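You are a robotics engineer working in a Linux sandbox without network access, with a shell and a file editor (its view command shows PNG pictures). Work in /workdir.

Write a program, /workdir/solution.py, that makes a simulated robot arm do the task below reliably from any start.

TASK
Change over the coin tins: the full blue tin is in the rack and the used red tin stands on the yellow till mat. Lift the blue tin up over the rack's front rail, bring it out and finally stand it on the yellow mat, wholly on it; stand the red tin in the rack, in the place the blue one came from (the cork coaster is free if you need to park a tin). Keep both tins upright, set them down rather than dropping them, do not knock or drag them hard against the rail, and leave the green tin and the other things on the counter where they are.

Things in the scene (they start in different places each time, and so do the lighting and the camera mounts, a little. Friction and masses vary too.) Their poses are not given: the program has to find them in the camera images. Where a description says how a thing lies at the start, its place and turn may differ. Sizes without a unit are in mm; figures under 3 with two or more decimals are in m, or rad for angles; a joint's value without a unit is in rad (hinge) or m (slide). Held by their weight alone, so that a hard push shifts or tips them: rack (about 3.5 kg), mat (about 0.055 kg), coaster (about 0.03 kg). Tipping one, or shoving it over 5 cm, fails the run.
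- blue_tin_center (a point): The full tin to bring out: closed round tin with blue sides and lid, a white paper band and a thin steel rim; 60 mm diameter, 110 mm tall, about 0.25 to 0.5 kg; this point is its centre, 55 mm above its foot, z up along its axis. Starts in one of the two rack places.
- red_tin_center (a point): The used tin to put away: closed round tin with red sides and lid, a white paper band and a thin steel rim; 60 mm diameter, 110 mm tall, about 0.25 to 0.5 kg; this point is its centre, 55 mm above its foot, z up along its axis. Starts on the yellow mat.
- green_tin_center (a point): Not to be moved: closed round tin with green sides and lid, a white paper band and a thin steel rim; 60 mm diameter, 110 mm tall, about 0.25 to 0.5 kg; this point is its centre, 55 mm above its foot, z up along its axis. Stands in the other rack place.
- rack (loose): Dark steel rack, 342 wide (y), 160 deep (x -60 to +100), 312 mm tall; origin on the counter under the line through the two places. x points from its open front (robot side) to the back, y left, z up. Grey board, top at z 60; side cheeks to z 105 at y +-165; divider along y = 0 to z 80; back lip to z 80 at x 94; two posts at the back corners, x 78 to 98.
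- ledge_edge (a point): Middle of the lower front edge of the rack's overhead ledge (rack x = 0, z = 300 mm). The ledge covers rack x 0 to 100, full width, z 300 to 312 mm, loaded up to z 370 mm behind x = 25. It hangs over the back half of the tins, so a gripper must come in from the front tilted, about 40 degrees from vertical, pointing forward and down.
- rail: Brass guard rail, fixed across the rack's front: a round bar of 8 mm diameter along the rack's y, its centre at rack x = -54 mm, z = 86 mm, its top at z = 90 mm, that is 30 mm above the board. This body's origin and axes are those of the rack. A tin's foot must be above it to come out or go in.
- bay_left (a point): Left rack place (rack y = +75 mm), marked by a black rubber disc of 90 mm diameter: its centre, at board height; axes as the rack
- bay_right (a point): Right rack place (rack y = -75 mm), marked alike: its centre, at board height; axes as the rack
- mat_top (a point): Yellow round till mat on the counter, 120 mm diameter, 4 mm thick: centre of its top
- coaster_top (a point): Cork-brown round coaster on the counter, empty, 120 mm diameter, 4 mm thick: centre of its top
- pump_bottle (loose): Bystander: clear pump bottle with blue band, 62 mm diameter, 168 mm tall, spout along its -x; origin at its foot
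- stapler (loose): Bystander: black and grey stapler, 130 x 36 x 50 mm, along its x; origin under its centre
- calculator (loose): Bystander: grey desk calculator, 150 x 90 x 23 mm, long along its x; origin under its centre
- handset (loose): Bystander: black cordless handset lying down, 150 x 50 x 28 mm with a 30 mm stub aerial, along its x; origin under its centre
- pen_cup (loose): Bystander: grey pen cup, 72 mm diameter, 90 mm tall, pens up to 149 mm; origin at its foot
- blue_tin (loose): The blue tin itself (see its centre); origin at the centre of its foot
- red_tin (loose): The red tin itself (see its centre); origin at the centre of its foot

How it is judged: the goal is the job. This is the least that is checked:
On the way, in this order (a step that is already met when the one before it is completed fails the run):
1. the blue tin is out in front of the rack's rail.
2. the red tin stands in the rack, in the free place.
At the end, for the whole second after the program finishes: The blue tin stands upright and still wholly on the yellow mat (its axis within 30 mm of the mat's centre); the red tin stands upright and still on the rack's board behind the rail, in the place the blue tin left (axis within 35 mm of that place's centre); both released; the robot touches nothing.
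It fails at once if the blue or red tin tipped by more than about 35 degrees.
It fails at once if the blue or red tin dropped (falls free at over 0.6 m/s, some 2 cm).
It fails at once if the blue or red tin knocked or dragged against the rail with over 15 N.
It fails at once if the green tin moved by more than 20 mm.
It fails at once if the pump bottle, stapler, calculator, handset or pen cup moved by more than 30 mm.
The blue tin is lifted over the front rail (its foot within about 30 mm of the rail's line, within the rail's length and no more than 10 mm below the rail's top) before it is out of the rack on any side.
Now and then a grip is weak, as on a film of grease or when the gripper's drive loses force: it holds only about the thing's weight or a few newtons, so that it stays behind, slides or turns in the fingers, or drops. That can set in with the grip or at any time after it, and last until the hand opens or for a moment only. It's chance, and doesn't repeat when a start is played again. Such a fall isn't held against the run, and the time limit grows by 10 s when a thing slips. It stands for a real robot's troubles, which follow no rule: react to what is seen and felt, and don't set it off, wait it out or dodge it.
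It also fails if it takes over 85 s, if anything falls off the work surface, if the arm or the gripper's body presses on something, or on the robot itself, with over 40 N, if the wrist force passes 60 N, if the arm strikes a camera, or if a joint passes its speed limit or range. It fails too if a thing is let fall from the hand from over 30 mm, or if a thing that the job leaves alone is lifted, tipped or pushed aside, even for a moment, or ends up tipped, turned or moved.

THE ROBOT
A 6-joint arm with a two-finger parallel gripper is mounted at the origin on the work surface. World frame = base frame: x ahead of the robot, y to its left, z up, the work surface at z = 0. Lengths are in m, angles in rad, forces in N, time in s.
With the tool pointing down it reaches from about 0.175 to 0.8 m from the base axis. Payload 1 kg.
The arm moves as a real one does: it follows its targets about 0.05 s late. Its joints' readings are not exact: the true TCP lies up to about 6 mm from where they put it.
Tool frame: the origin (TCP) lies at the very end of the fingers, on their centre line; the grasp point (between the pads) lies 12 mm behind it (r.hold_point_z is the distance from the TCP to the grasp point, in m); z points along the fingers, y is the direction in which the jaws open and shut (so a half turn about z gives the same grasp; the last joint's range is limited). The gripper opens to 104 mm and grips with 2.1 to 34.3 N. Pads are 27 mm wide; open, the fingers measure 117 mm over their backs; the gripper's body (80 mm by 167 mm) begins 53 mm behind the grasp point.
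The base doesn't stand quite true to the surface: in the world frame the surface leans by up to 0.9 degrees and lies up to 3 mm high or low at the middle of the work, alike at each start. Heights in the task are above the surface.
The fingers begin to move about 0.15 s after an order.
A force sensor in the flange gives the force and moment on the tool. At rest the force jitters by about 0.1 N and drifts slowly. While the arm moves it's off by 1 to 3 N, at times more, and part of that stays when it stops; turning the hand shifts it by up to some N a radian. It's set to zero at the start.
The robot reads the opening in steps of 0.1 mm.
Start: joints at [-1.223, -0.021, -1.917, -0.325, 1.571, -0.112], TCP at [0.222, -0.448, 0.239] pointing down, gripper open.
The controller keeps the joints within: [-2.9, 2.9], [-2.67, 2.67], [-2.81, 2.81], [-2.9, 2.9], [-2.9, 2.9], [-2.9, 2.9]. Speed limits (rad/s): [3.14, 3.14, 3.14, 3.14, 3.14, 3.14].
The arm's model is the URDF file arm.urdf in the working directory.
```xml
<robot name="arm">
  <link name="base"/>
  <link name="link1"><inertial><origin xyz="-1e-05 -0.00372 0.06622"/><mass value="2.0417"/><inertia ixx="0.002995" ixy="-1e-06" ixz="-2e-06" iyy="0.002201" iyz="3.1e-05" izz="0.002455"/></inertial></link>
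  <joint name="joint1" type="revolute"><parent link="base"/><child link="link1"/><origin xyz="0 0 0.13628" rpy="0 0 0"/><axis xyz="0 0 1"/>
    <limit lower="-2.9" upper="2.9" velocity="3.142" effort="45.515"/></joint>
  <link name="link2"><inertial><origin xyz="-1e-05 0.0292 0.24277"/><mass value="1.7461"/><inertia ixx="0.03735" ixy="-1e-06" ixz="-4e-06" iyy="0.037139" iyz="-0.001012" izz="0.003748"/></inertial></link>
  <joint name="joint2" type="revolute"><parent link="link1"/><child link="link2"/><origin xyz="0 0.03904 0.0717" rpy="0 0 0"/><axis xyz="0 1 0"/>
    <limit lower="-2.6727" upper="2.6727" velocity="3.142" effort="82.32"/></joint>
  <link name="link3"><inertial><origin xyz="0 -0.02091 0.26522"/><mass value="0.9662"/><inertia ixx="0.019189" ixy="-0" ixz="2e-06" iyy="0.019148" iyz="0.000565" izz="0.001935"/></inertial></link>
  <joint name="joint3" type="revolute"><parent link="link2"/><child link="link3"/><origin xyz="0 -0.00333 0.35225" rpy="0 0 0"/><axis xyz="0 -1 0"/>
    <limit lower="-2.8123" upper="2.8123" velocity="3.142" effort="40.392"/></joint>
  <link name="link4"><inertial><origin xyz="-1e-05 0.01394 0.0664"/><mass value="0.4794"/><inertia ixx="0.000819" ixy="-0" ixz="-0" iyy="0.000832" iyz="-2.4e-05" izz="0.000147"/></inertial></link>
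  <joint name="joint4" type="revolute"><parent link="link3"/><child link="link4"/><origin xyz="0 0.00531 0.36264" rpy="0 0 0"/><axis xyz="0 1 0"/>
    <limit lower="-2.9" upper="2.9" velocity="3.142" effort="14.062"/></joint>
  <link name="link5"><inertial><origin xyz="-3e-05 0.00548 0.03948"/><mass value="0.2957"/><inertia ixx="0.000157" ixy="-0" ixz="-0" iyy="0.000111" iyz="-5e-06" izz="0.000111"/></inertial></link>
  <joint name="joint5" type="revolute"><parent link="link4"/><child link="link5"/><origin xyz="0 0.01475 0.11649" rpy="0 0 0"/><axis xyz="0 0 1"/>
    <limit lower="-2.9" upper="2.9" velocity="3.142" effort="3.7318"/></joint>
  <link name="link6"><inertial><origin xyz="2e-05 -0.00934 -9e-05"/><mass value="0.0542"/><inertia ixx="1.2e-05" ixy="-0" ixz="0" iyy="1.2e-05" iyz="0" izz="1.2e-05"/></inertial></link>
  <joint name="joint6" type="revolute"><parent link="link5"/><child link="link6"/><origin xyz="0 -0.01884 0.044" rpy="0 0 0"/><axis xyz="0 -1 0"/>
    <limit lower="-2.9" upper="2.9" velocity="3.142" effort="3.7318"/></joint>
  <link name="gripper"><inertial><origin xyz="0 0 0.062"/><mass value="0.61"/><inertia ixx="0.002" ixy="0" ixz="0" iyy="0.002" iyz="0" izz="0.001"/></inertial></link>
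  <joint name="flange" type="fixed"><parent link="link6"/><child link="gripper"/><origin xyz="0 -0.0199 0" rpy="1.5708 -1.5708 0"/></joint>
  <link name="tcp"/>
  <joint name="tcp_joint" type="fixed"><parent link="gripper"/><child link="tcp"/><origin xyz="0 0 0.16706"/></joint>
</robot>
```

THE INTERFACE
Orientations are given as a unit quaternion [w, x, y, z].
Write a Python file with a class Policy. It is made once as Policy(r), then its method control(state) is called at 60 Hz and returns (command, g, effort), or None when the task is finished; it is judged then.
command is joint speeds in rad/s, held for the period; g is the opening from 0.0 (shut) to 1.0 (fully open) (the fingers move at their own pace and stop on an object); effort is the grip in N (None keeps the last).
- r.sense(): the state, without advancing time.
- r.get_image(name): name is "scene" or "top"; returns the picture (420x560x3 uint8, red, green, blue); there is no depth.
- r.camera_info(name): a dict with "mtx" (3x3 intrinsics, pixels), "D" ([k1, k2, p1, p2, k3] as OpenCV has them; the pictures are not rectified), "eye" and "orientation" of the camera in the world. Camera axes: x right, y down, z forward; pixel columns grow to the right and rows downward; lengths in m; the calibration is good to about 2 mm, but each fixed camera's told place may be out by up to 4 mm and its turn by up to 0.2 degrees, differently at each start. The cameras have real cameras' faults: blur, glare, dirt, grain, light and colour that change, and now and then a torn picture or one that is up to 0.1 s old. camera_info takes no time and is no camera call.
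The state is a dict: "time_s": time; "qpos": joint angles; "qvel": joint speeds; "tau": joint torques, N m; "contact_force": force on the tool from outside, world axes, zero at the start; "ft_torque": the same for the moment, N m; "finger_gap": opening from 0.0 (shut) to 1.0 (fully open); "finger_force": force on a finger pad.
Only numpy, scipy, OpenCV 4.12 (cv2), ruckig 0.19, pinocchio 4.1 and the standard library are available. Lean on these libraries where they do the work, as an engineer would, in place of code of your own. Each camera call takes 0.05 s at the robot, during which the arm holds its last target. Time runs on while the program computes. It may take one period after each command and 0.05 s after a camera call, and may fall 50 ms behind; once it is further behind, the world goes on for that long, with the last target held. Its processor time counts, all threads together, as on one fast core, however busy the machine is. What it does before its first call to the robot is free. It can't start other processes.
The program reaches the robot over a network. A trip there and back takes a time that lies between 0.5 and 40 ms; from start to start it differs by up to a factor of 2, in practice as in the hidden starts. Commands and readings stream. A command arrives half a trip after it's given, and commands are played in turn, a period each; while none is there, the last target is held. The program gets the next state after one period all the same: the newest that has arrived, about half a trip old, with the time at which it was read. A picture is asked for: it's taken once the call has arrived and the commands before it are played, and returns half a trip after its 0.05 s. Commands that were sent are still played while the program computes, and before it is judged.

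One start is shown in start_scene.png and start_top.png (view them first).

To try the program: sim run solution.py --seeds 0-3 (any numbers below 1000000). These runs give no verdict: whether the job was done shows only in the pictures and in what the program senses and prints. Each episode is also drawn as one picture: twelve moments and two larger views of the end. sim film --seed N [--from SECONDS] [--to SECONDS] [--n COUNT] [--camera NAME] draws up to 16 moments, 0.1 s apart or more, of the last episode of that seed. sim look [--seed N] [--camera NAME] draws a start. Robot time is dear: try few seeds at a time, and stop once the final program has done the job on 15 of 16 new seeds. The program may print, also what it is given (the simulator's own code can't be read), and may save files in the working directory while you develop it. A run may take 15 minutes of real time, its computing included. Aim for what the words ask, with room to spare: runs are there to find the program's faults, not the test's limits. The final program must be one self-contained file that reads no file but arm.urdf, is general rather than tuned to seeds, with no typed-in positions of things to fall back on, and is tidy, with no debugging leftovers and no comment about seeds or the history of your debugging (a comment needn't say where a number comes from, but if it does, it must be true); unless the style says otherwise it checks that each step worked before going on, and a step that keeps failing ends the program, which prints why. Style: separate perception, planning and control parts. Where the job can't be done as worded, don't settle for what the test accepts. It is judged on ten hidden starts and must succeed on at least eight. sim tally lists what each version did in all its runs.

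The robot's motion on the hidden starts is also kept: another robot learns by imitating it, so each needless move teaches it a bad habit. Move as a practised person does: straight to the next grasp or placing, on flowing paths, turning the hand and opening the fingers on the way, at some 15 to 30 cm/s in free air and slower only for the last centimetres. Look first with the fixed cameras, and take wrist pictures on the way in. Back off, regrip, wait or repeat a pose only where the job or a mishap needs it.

View /workdir/start_scene.png

View /workdir/start_top.png

```bash
cd /workdir; ls -la; sim --help; sim run --help; sim look --help; sim film --help; nproc; python -V; cat arm.urdf | head -5
```

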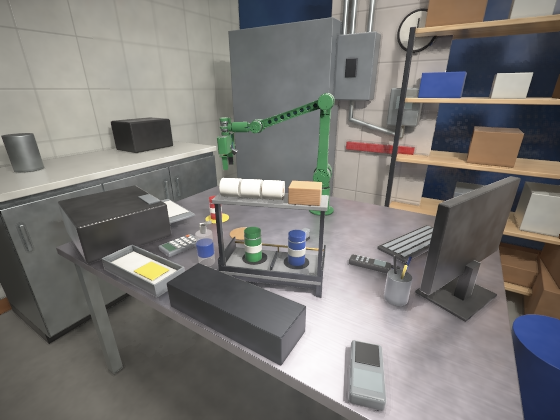

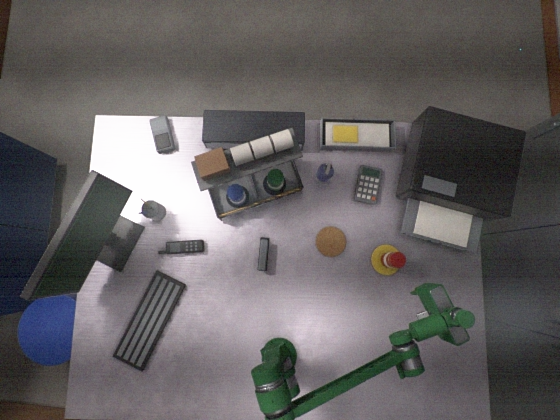

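```text
total 636
drwxr-xr-x  3 agent agent   4096 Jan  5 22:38 .
drwxr-xr-x 23 root  root    4096 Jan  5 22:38 ..
-rw-r--r--  1 agent agent   3043 Jan  1  1970 arm.urdf
drwxr-xr-x  2 agent agent   4096 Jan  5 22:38 pics
-rw-r--r--  1 agent agent 256596 Jan  1  1970 start_scene.png
-rw-r--r--  1 agent agent 373618 Jan  1  1970 start_top.png
usage: sim [-h] {run,look,film,tally} ...

positional arguments:
  {run,look,film,tally}

options:
  -h, --help            show this help message and exit
usage: sim run [-h] [--seeds SEEDS] [--film] program

positional arguments:
  program

options:
  -h, --help     show this help message and exit
  --seeds SEEDS
  --film
usage: sim look [-h] [--seed SEED] [--camera CAMERA]

options:
  -h, --help       show this help message and exit
  --seed SEED
  --camera CAMERA
usage: sim film [-h] [--seed SEED] [--from START] [--to STOP] [--n N]
                [--camera CAMERA]

options:
  -h, --help       show this help message and exit
  --seed SEED
  --from START
  --to STOP
  --n N
  --camera CAMERA
4
Python 3.13.15
<robot name="arm">
  <link name="base"/>
  <link name="link1"><inertial><origin xyz="-1e-05 -0.00372 0.06622"/><mass value="2.0417"/><inertia ixx="0.002995" ixy="-1e-06" ixz="-2e-06" iyy="0.002201" iyz="3.1e-05" izz="0.002455"/></inertial></link>
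  <joint name="joint1" type="revolute"><parent link="base"/><child link="link1"/><origin xyz="0 0 0.13628" rpy="0 0 0"/><axis xyz="0 0 1"/>
    <limit lower="-2.9" upper="2.9" velocity="3.142" effort="45.515"/></joint>
```

```bash
cd /workdir; mkdir -p data; cat > grab.py <<'E'
import numpy as np, pickle, time, os
class Policy:
    def __init__(s,r):
        d={'state':r.sense()}
        for n in ('top','scene'):
            d[n]=[r.get_image(n) for _ in range(3)]
            d[n+'_info']=r.camera_info(n)
        print(d['state'],d['top_info'],d['scene_info'],r.hold_point_z,[a for a in dir(r) if a[0]!='_'])
        pickle.dump(d,open('data/g_%d.pkl'%time.time_ns(),'wb'))
    def control(s,st): return None
E
time sim run grab.py --seeds 0-1; ls data pics; time sim look --seed 2 --camera top; sim tally
```

```text
seed 0: ran (1.65 s)
  peaks (forces smoothed over 0.04 s; joint_speed as a share of its limit): {'wrist_N': 0.01, 'joint_speed': 0.0}
  printed:
    {'time_s': 0.0, 'qpos': array([-1.22068253, -0.01917031, -1.91654066, -0.32012918,  1.57252345,
           -0.11184281]), 'qvel': array([ 0.00014644, -0.00024331, -0.00059944, -0.00054934, -0.00139501,
           -0.00034019]), 'tau': array([-9.51692991e-02, -8.52644765e+00,  1.01287937e+01, -1.84805645e+00,
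           -2.64991070e-02,  1.87551219e-03]), 'contact_force': array([0., 0., 0.]), 'ft_torque': array([-5.75076233e-05, -8.09150632e-04,  4.89463632e-04]), 'finger_force': 0.0, 'finger_gap': 0.9995565837671101} {'mtx': array([[339.99875,   0.     , 275.39625],
           [  0.     , 339.955  , 213.56875],
           [  0.     ,   0.     ,   1.     ]]), 'D': array([-0.04981,  0.05189, -0.00034,  0.00079, -0.01515]), 'eye': array([0.32715355, 0.03706133, 1.35115313]), 'orientation': array([-0.05723071,  0.70916221, -0.70023627,  0.05901506])} {'mtx': array([[290.61666667,   0.        , 279.5       ],
           [  0.        , 290.61666667, 209.5       ],
           [  0.        ,   0.        ,   1.        ]]), 'D': array([0.0016, 0.    , 0.    , 0.    , 0.    ]), 'eye': array([1.3806635 , 0.55060481, 0.63487859]), 'orientation': array([-0.26561362,  0.4151568 ,  0.73179304, -0.4707156 ])} 0.0115 ['PlanningError', 'camera_info', 'get_image', 'hold_point_z', 'sense']
seed 1: ran (1.66 s)
  peaks (forces smoothed over 0.04 s; joint_speed as a share of its limit): {'wrist_N': 0.01, 'joint_speed': 0.0}
  printed:
    {'time_s': 0.0, 'qpos': array([-1.22067532, -0.0191637 , -1.9165507 , -0.32013636,  1.57252549,
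           -0.11182375]), 'qvel': array([-3.39847087e-04,  9.94839577e-05, -4.95727320e-04, -2.85933684e-04,
           -4.18255629e-05,  2.73392133e-04]), 'tau': array([-9.40761950e-02, -8.53305765e+00,  1.01312886e+01, -1.84730786e+00,
           -2.09288919e-02,  4.55331822e-03]), 'contact_force': array([0., 0., 0.]), 'ft_torque': array([0.00937852, 0.00625198, 0.00353393]), 'finger_force': 0.0, 'finger_gap': 0.9995565837671101} {'mtx': array([[339.99875,   0.     , 275.39625],
           [  0.     , 339.955  , 213.56875],
           [  0.     ,   0.     ,   1.     ]]), 'D': array([-0.04981,  0.05189, -0.00034,  0.00079, -0.01515]), 'eye': array([0.32919162, 0.05693426, 1.33459498]), 'orientation': array([-0.04947402,  0.71022997, -0.69874695,  0.06984553])} {'mtx': array([[290.61666667,   0.        , 279.5       ],
           [  0.        , 290.61666667, 209.5       ],
           [  0.        ,   0.        ,   1.        ]]), 'D': array([0.0016, 0.    , 0.    , 0.    , 0.    ]), 'eye': array([1.36392159, 0.57077513, 0.63696617]), 'orientation': array([-0.24591428,  0.41381155,  0.73767572, -0.47341388])} 0.0115 ['PlanningError', 'camera_info', 'get_image', 'hold_point_z', 'sense']
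2 run
data:
g_1799213819443731933.pkl
g_1799213819513485979.pkl

pics:
picture: /workdir/pics/look_1.png
version 1, grab.py: 2 runs, on seeds 0-1; peak wrist force 0 N, highest fall 0 mm, largest shift of a thing to be left alone 0 mm
The program as it stands hasn't run.

real	0m4.330s
user	0m0.014s
sys	0m0.022s

real	0m1.841s
user	0m0.031s
sys	0m0.000s
```

```bash
cd /workdir; sed -i '/print(/d' grab.py; sim run grab.py --seeds 2-15 | tail -2; i=0; for f in $(ls data/g_*); do mv $f data/s$i.pkl; i=$((i+1)); done
python -c "
import pickle,cv2,numpy as np
D=[pickle.load(open(f'data/s{i}.pkl','rb')) for i in range(16)]
for d in D: print(d['top_info']['eye'].round(3),d['scene_info']['eye'].round(3))
for n,sl in (('top',np.s_[90:350,110:470]),('scene',np.s_[140:335,150:420])):
  im=np.vstack([np.hstack([cv2.resize(D[4*i+j][n][0][sl],(480,347),interpolation=cv2.INTER_CUBIC) for j in range(4)]) for i in range(4)])
  cv2.imwrite(f'pics/all_{n}.png',im[...,::-1])
"
```

View /workdir/pics/all_top.png

View /workdir/pics/all_scene.png

```text
  peaks (forces smoothed over 0.04 s; joint_speed as a share of its limit): {'wrist_N': 0.01, 'joint_speed': 0.0}
14 run
[0.327 0.037 1.351] [1.381 0.551 0.635]
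[0.329 0.057 1.335] [1.364 0.571 0.637]
[0.325 0.029 1.334] [1.354 0.575 0.631]
[0.345 0.028 1.36 ] [1.394 0.566 0.625]
[0.332 0.037 1.366] [1.392 0.571 0.632]
[0.354 0.026 1.367] [1.37  0.575 0.632]
[0.325 0.041 1.332] [1.382 0.577 0.64 ]
[0.328 0.052 1.367] [1.379 0.588 0.63 ]
[0.341 0.031 1.351] [1.353 0.57  0.639]
[0.314 0.037 1.342] [1.357 0.555 0.611]
[0.324 0.031 1.355] [1.392 0.562 0.613]
[0.337 0.05  1.34 ] [1.394 0.579 0.616]
[0.34  0.038 1.368] [1.363 0.565 0.644]
[0.352 0.047 1.362] [1.354 0.581 0.613]
[0.358 0.05  1.343] [1.355 0.588 0.649]
[0.356 0.026 1.361] [1.363 0.561 0.607]
```

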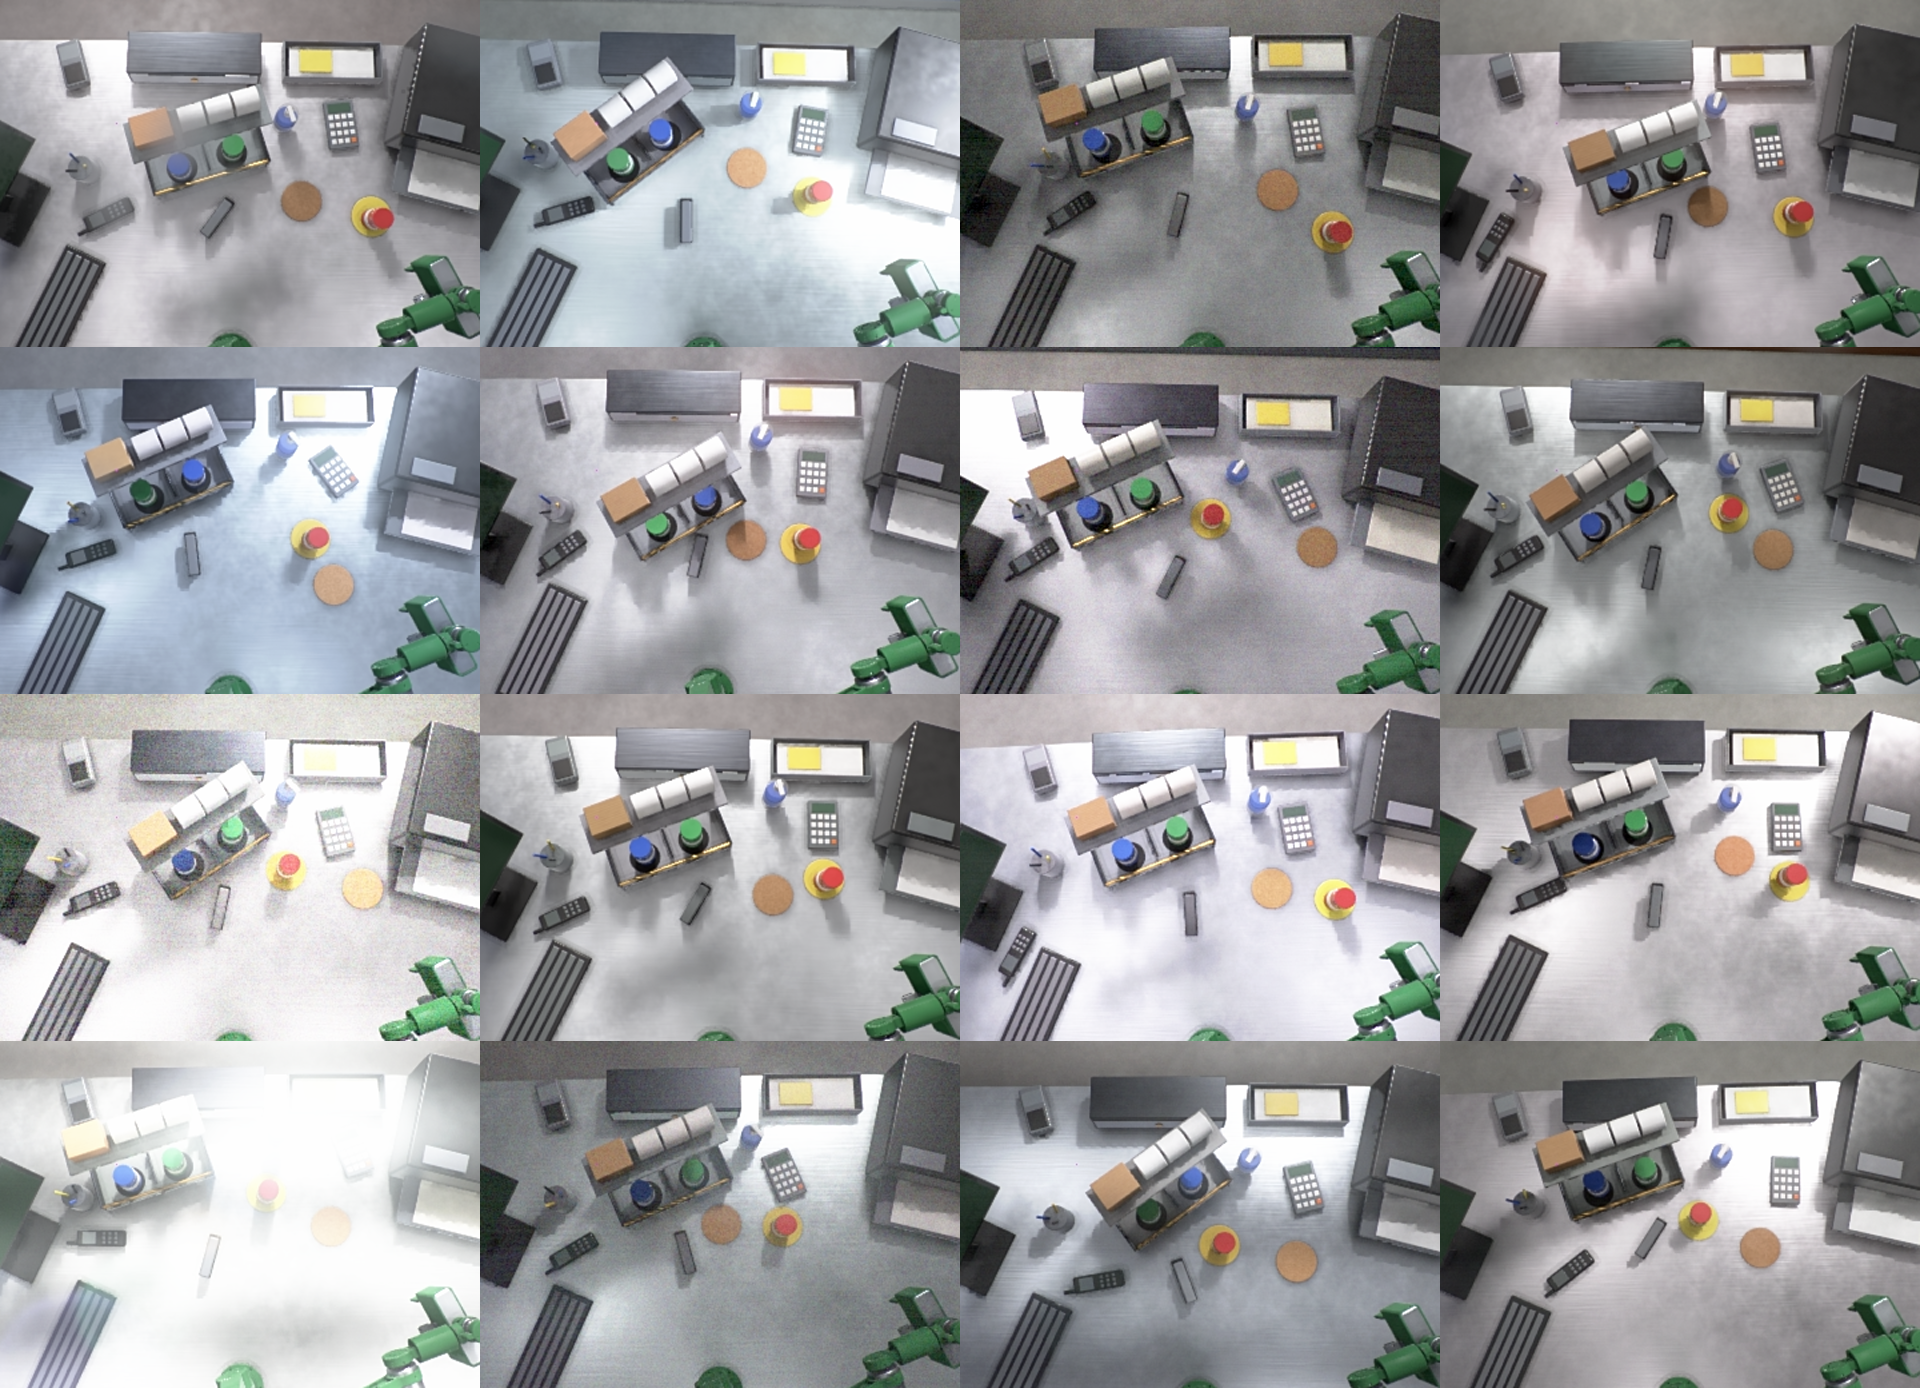

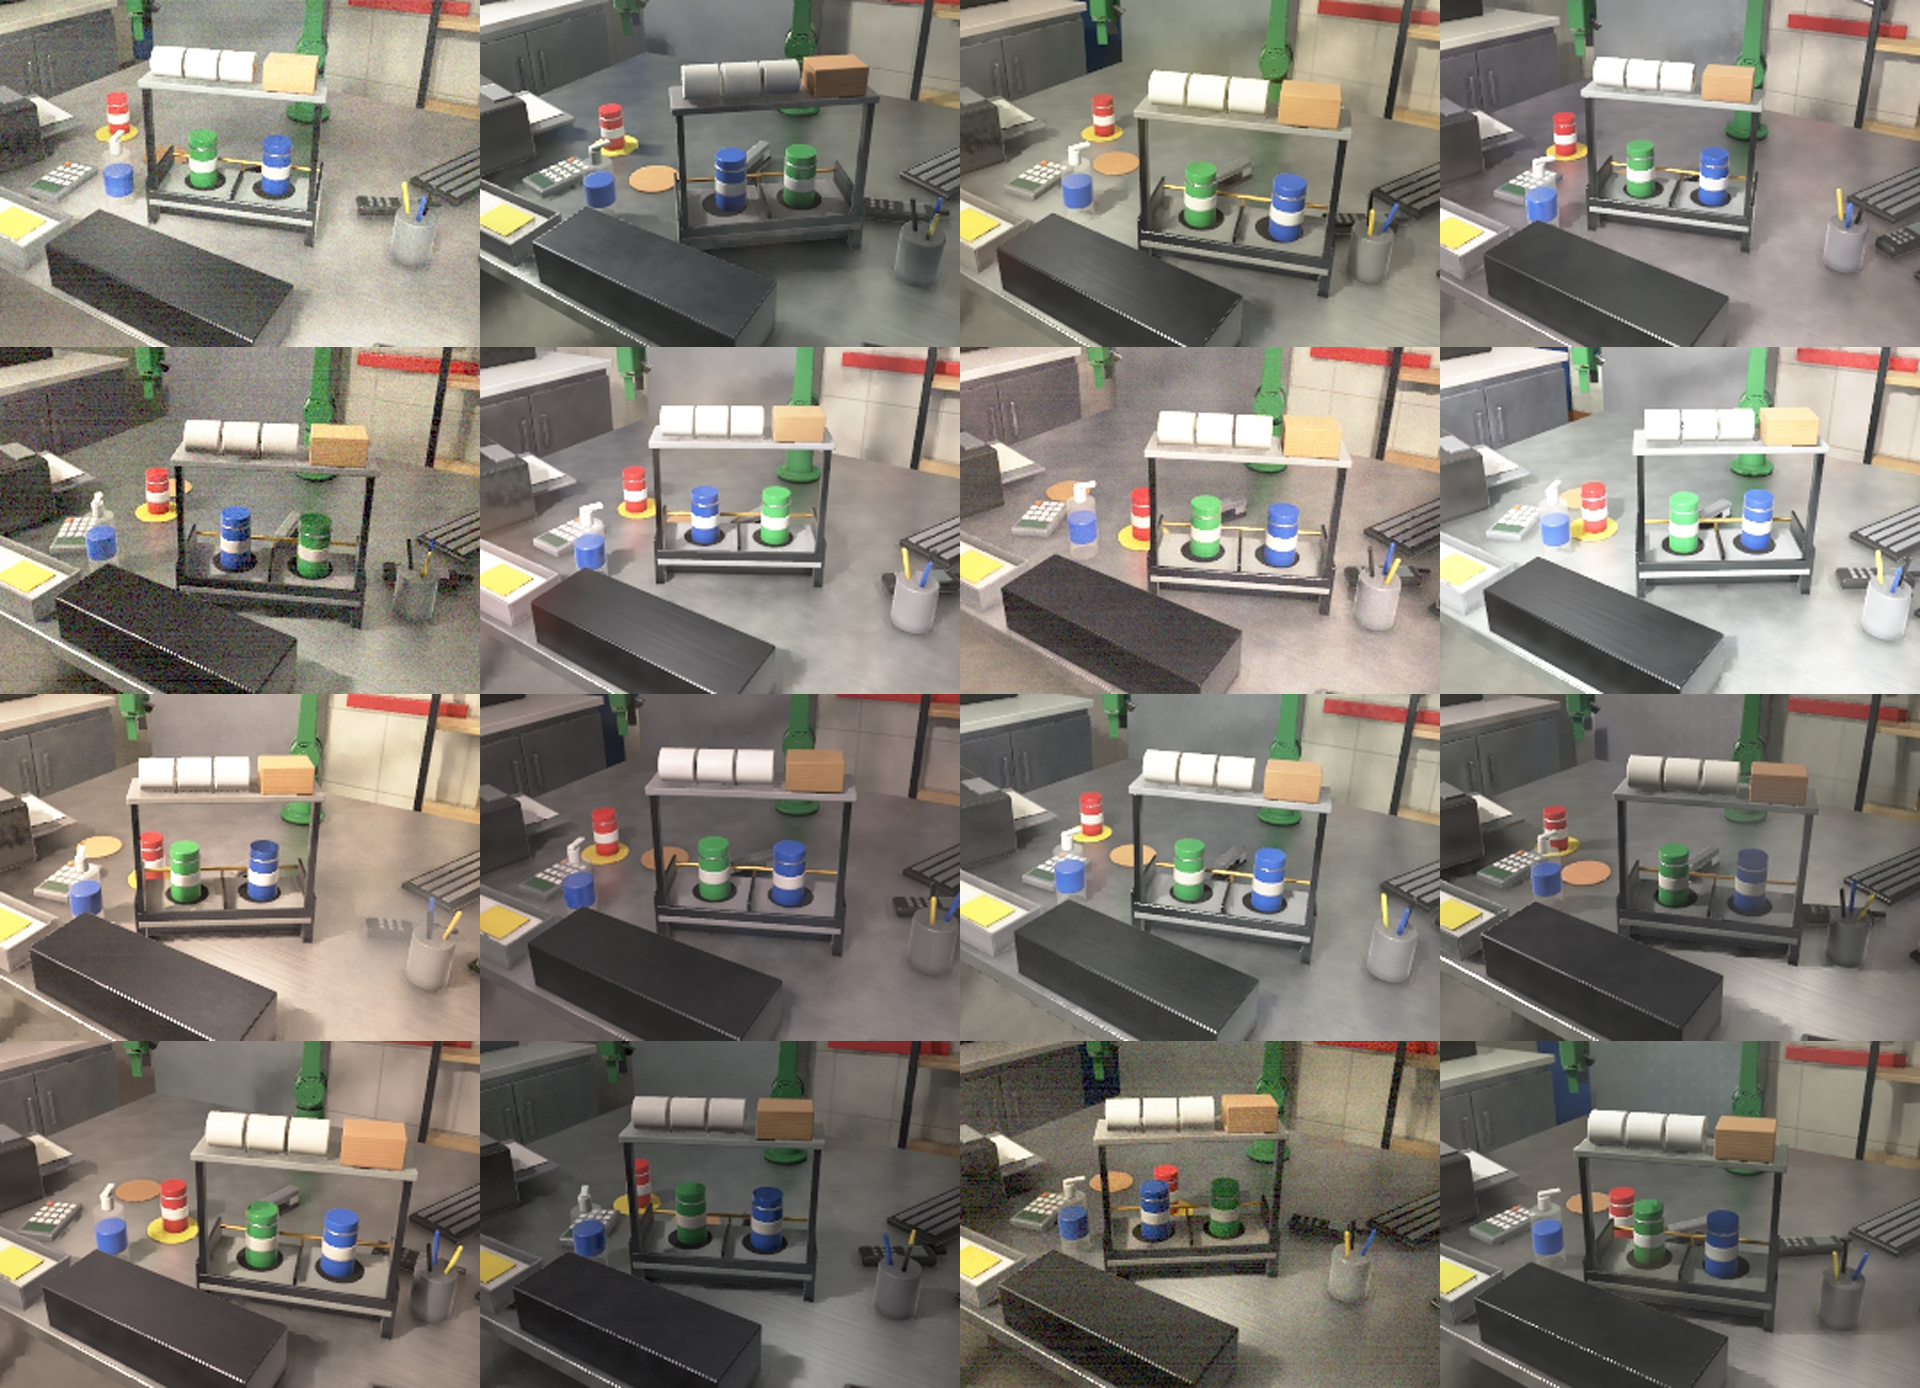

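```bash
cd /workdir; python -c "
import pickle,cv2,numpy as np
D=[pickle.load(open(f'data/s{i}.pkl','rb')) for i in (5,12,14,9)]
im=np.vstack([np.hstack([cv2.resize(np.median(d[n],0).astype('uint8')[sl],None,fx=4,fy=4,interpolation=cv2.INTER_CUBIC) for n,sl in (('top',np.s_[150:275,150:400]),('scene',np.s_[175:300,180:380]))]) for d in D])
cv2.imwrite(f'pics/z.png',im[...,::-1])
for i in range(16):
  d=pickle.load(open(f'data/s{i}.pkl','rb'))
  print(i,[[round(x.mean(),1) for x in d[n]] + [round(float((d[n][0].astype(float)-d[n][1]).std()),1),round(float((d[n][2].astype(float)-d[n][1]).std()),1)] for n in ('top','scene')].__repr__().replace('np.float64',''))
"
```

View /workdir/pics/z.png

```text
0 [[(121.8), (116.3), (118.7), 1.9, 1.0], [(136.6), (138.3), (135.3), 20.2, 20.1]]
1 [[(127.1), (117.2), (127.1), 3.9, 3.9], [(105.0), (104.0), (105.8), 4.1, 4.1]]
2 [[(100.4), (112.1), (93.1), 8.3, 9.0], [(114.6), (116.9), (119.0), 3.5, 3.6]]
3 [[(105.1), (105.2), (105.3), 7.8, 7.8], [(125.5), (120.2), (118.2), 9.5, 9.0]]
4 [[(129.6), (147.9), (136.4), 5.7, 3.7], [(114.4), (118.2), (115.7), 15.3, 15.4]]
5 [[(112.4), (106.7), (104.0), 3.1, 2.4], [(131.8), (131.9), (129.7), 4.4, 4.4]]
6 [[(102.3), (114.9), (102.2), 11.2, 10.7], [(143.3), (148.3), (137.8), 6.4, 6.8]]
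7 [[(97.1), (97.8), (97.5), 11.0, 8.3], [(153.7), (157.5), (156.8), 1.7, 0.6]]
8 [[(176.9), (177.0), (176.9), 10.1, 10.1], [(141.5), (141.7), (144.3), 2.7, 2.9]]
9 [[(124.4), (103.1), (105.9), 7.0, 1.5], [(81.7), (84.6), (79.8), 1.6, 2.0]]
10 [[(159.3), (129.0), (129.0), 9.2, 1.7], [(119.3), (119.4), (115.4), 1.9, 2.2]]
11 [[(129.4), (129.4), (128.7), 1.8, 1.8], [(101.7), (101.6), (101.9), 1.3, 1.3]]
12 [[(192.4), (185.4), (174.7), 33.8, 26.3], [(105.5), (103.9), (101.1), 0.7, 1.0]]
13 [[(100.2), (100.2), (100.3), 5.8, 5.8], [(83.2), (84.8), (84.8), 1.7, 1.5]]
14 [[(103.9), (118.2), (120.3), 22.6, 23.4], [(92.9), (95.9), (103.7), 19.5, 24.3]]
15 [[(111.8), (111.9), (111.8), 1.3, 1.3], [(90.3), (89.8), (89.5), 2.9, 2.9]]
```

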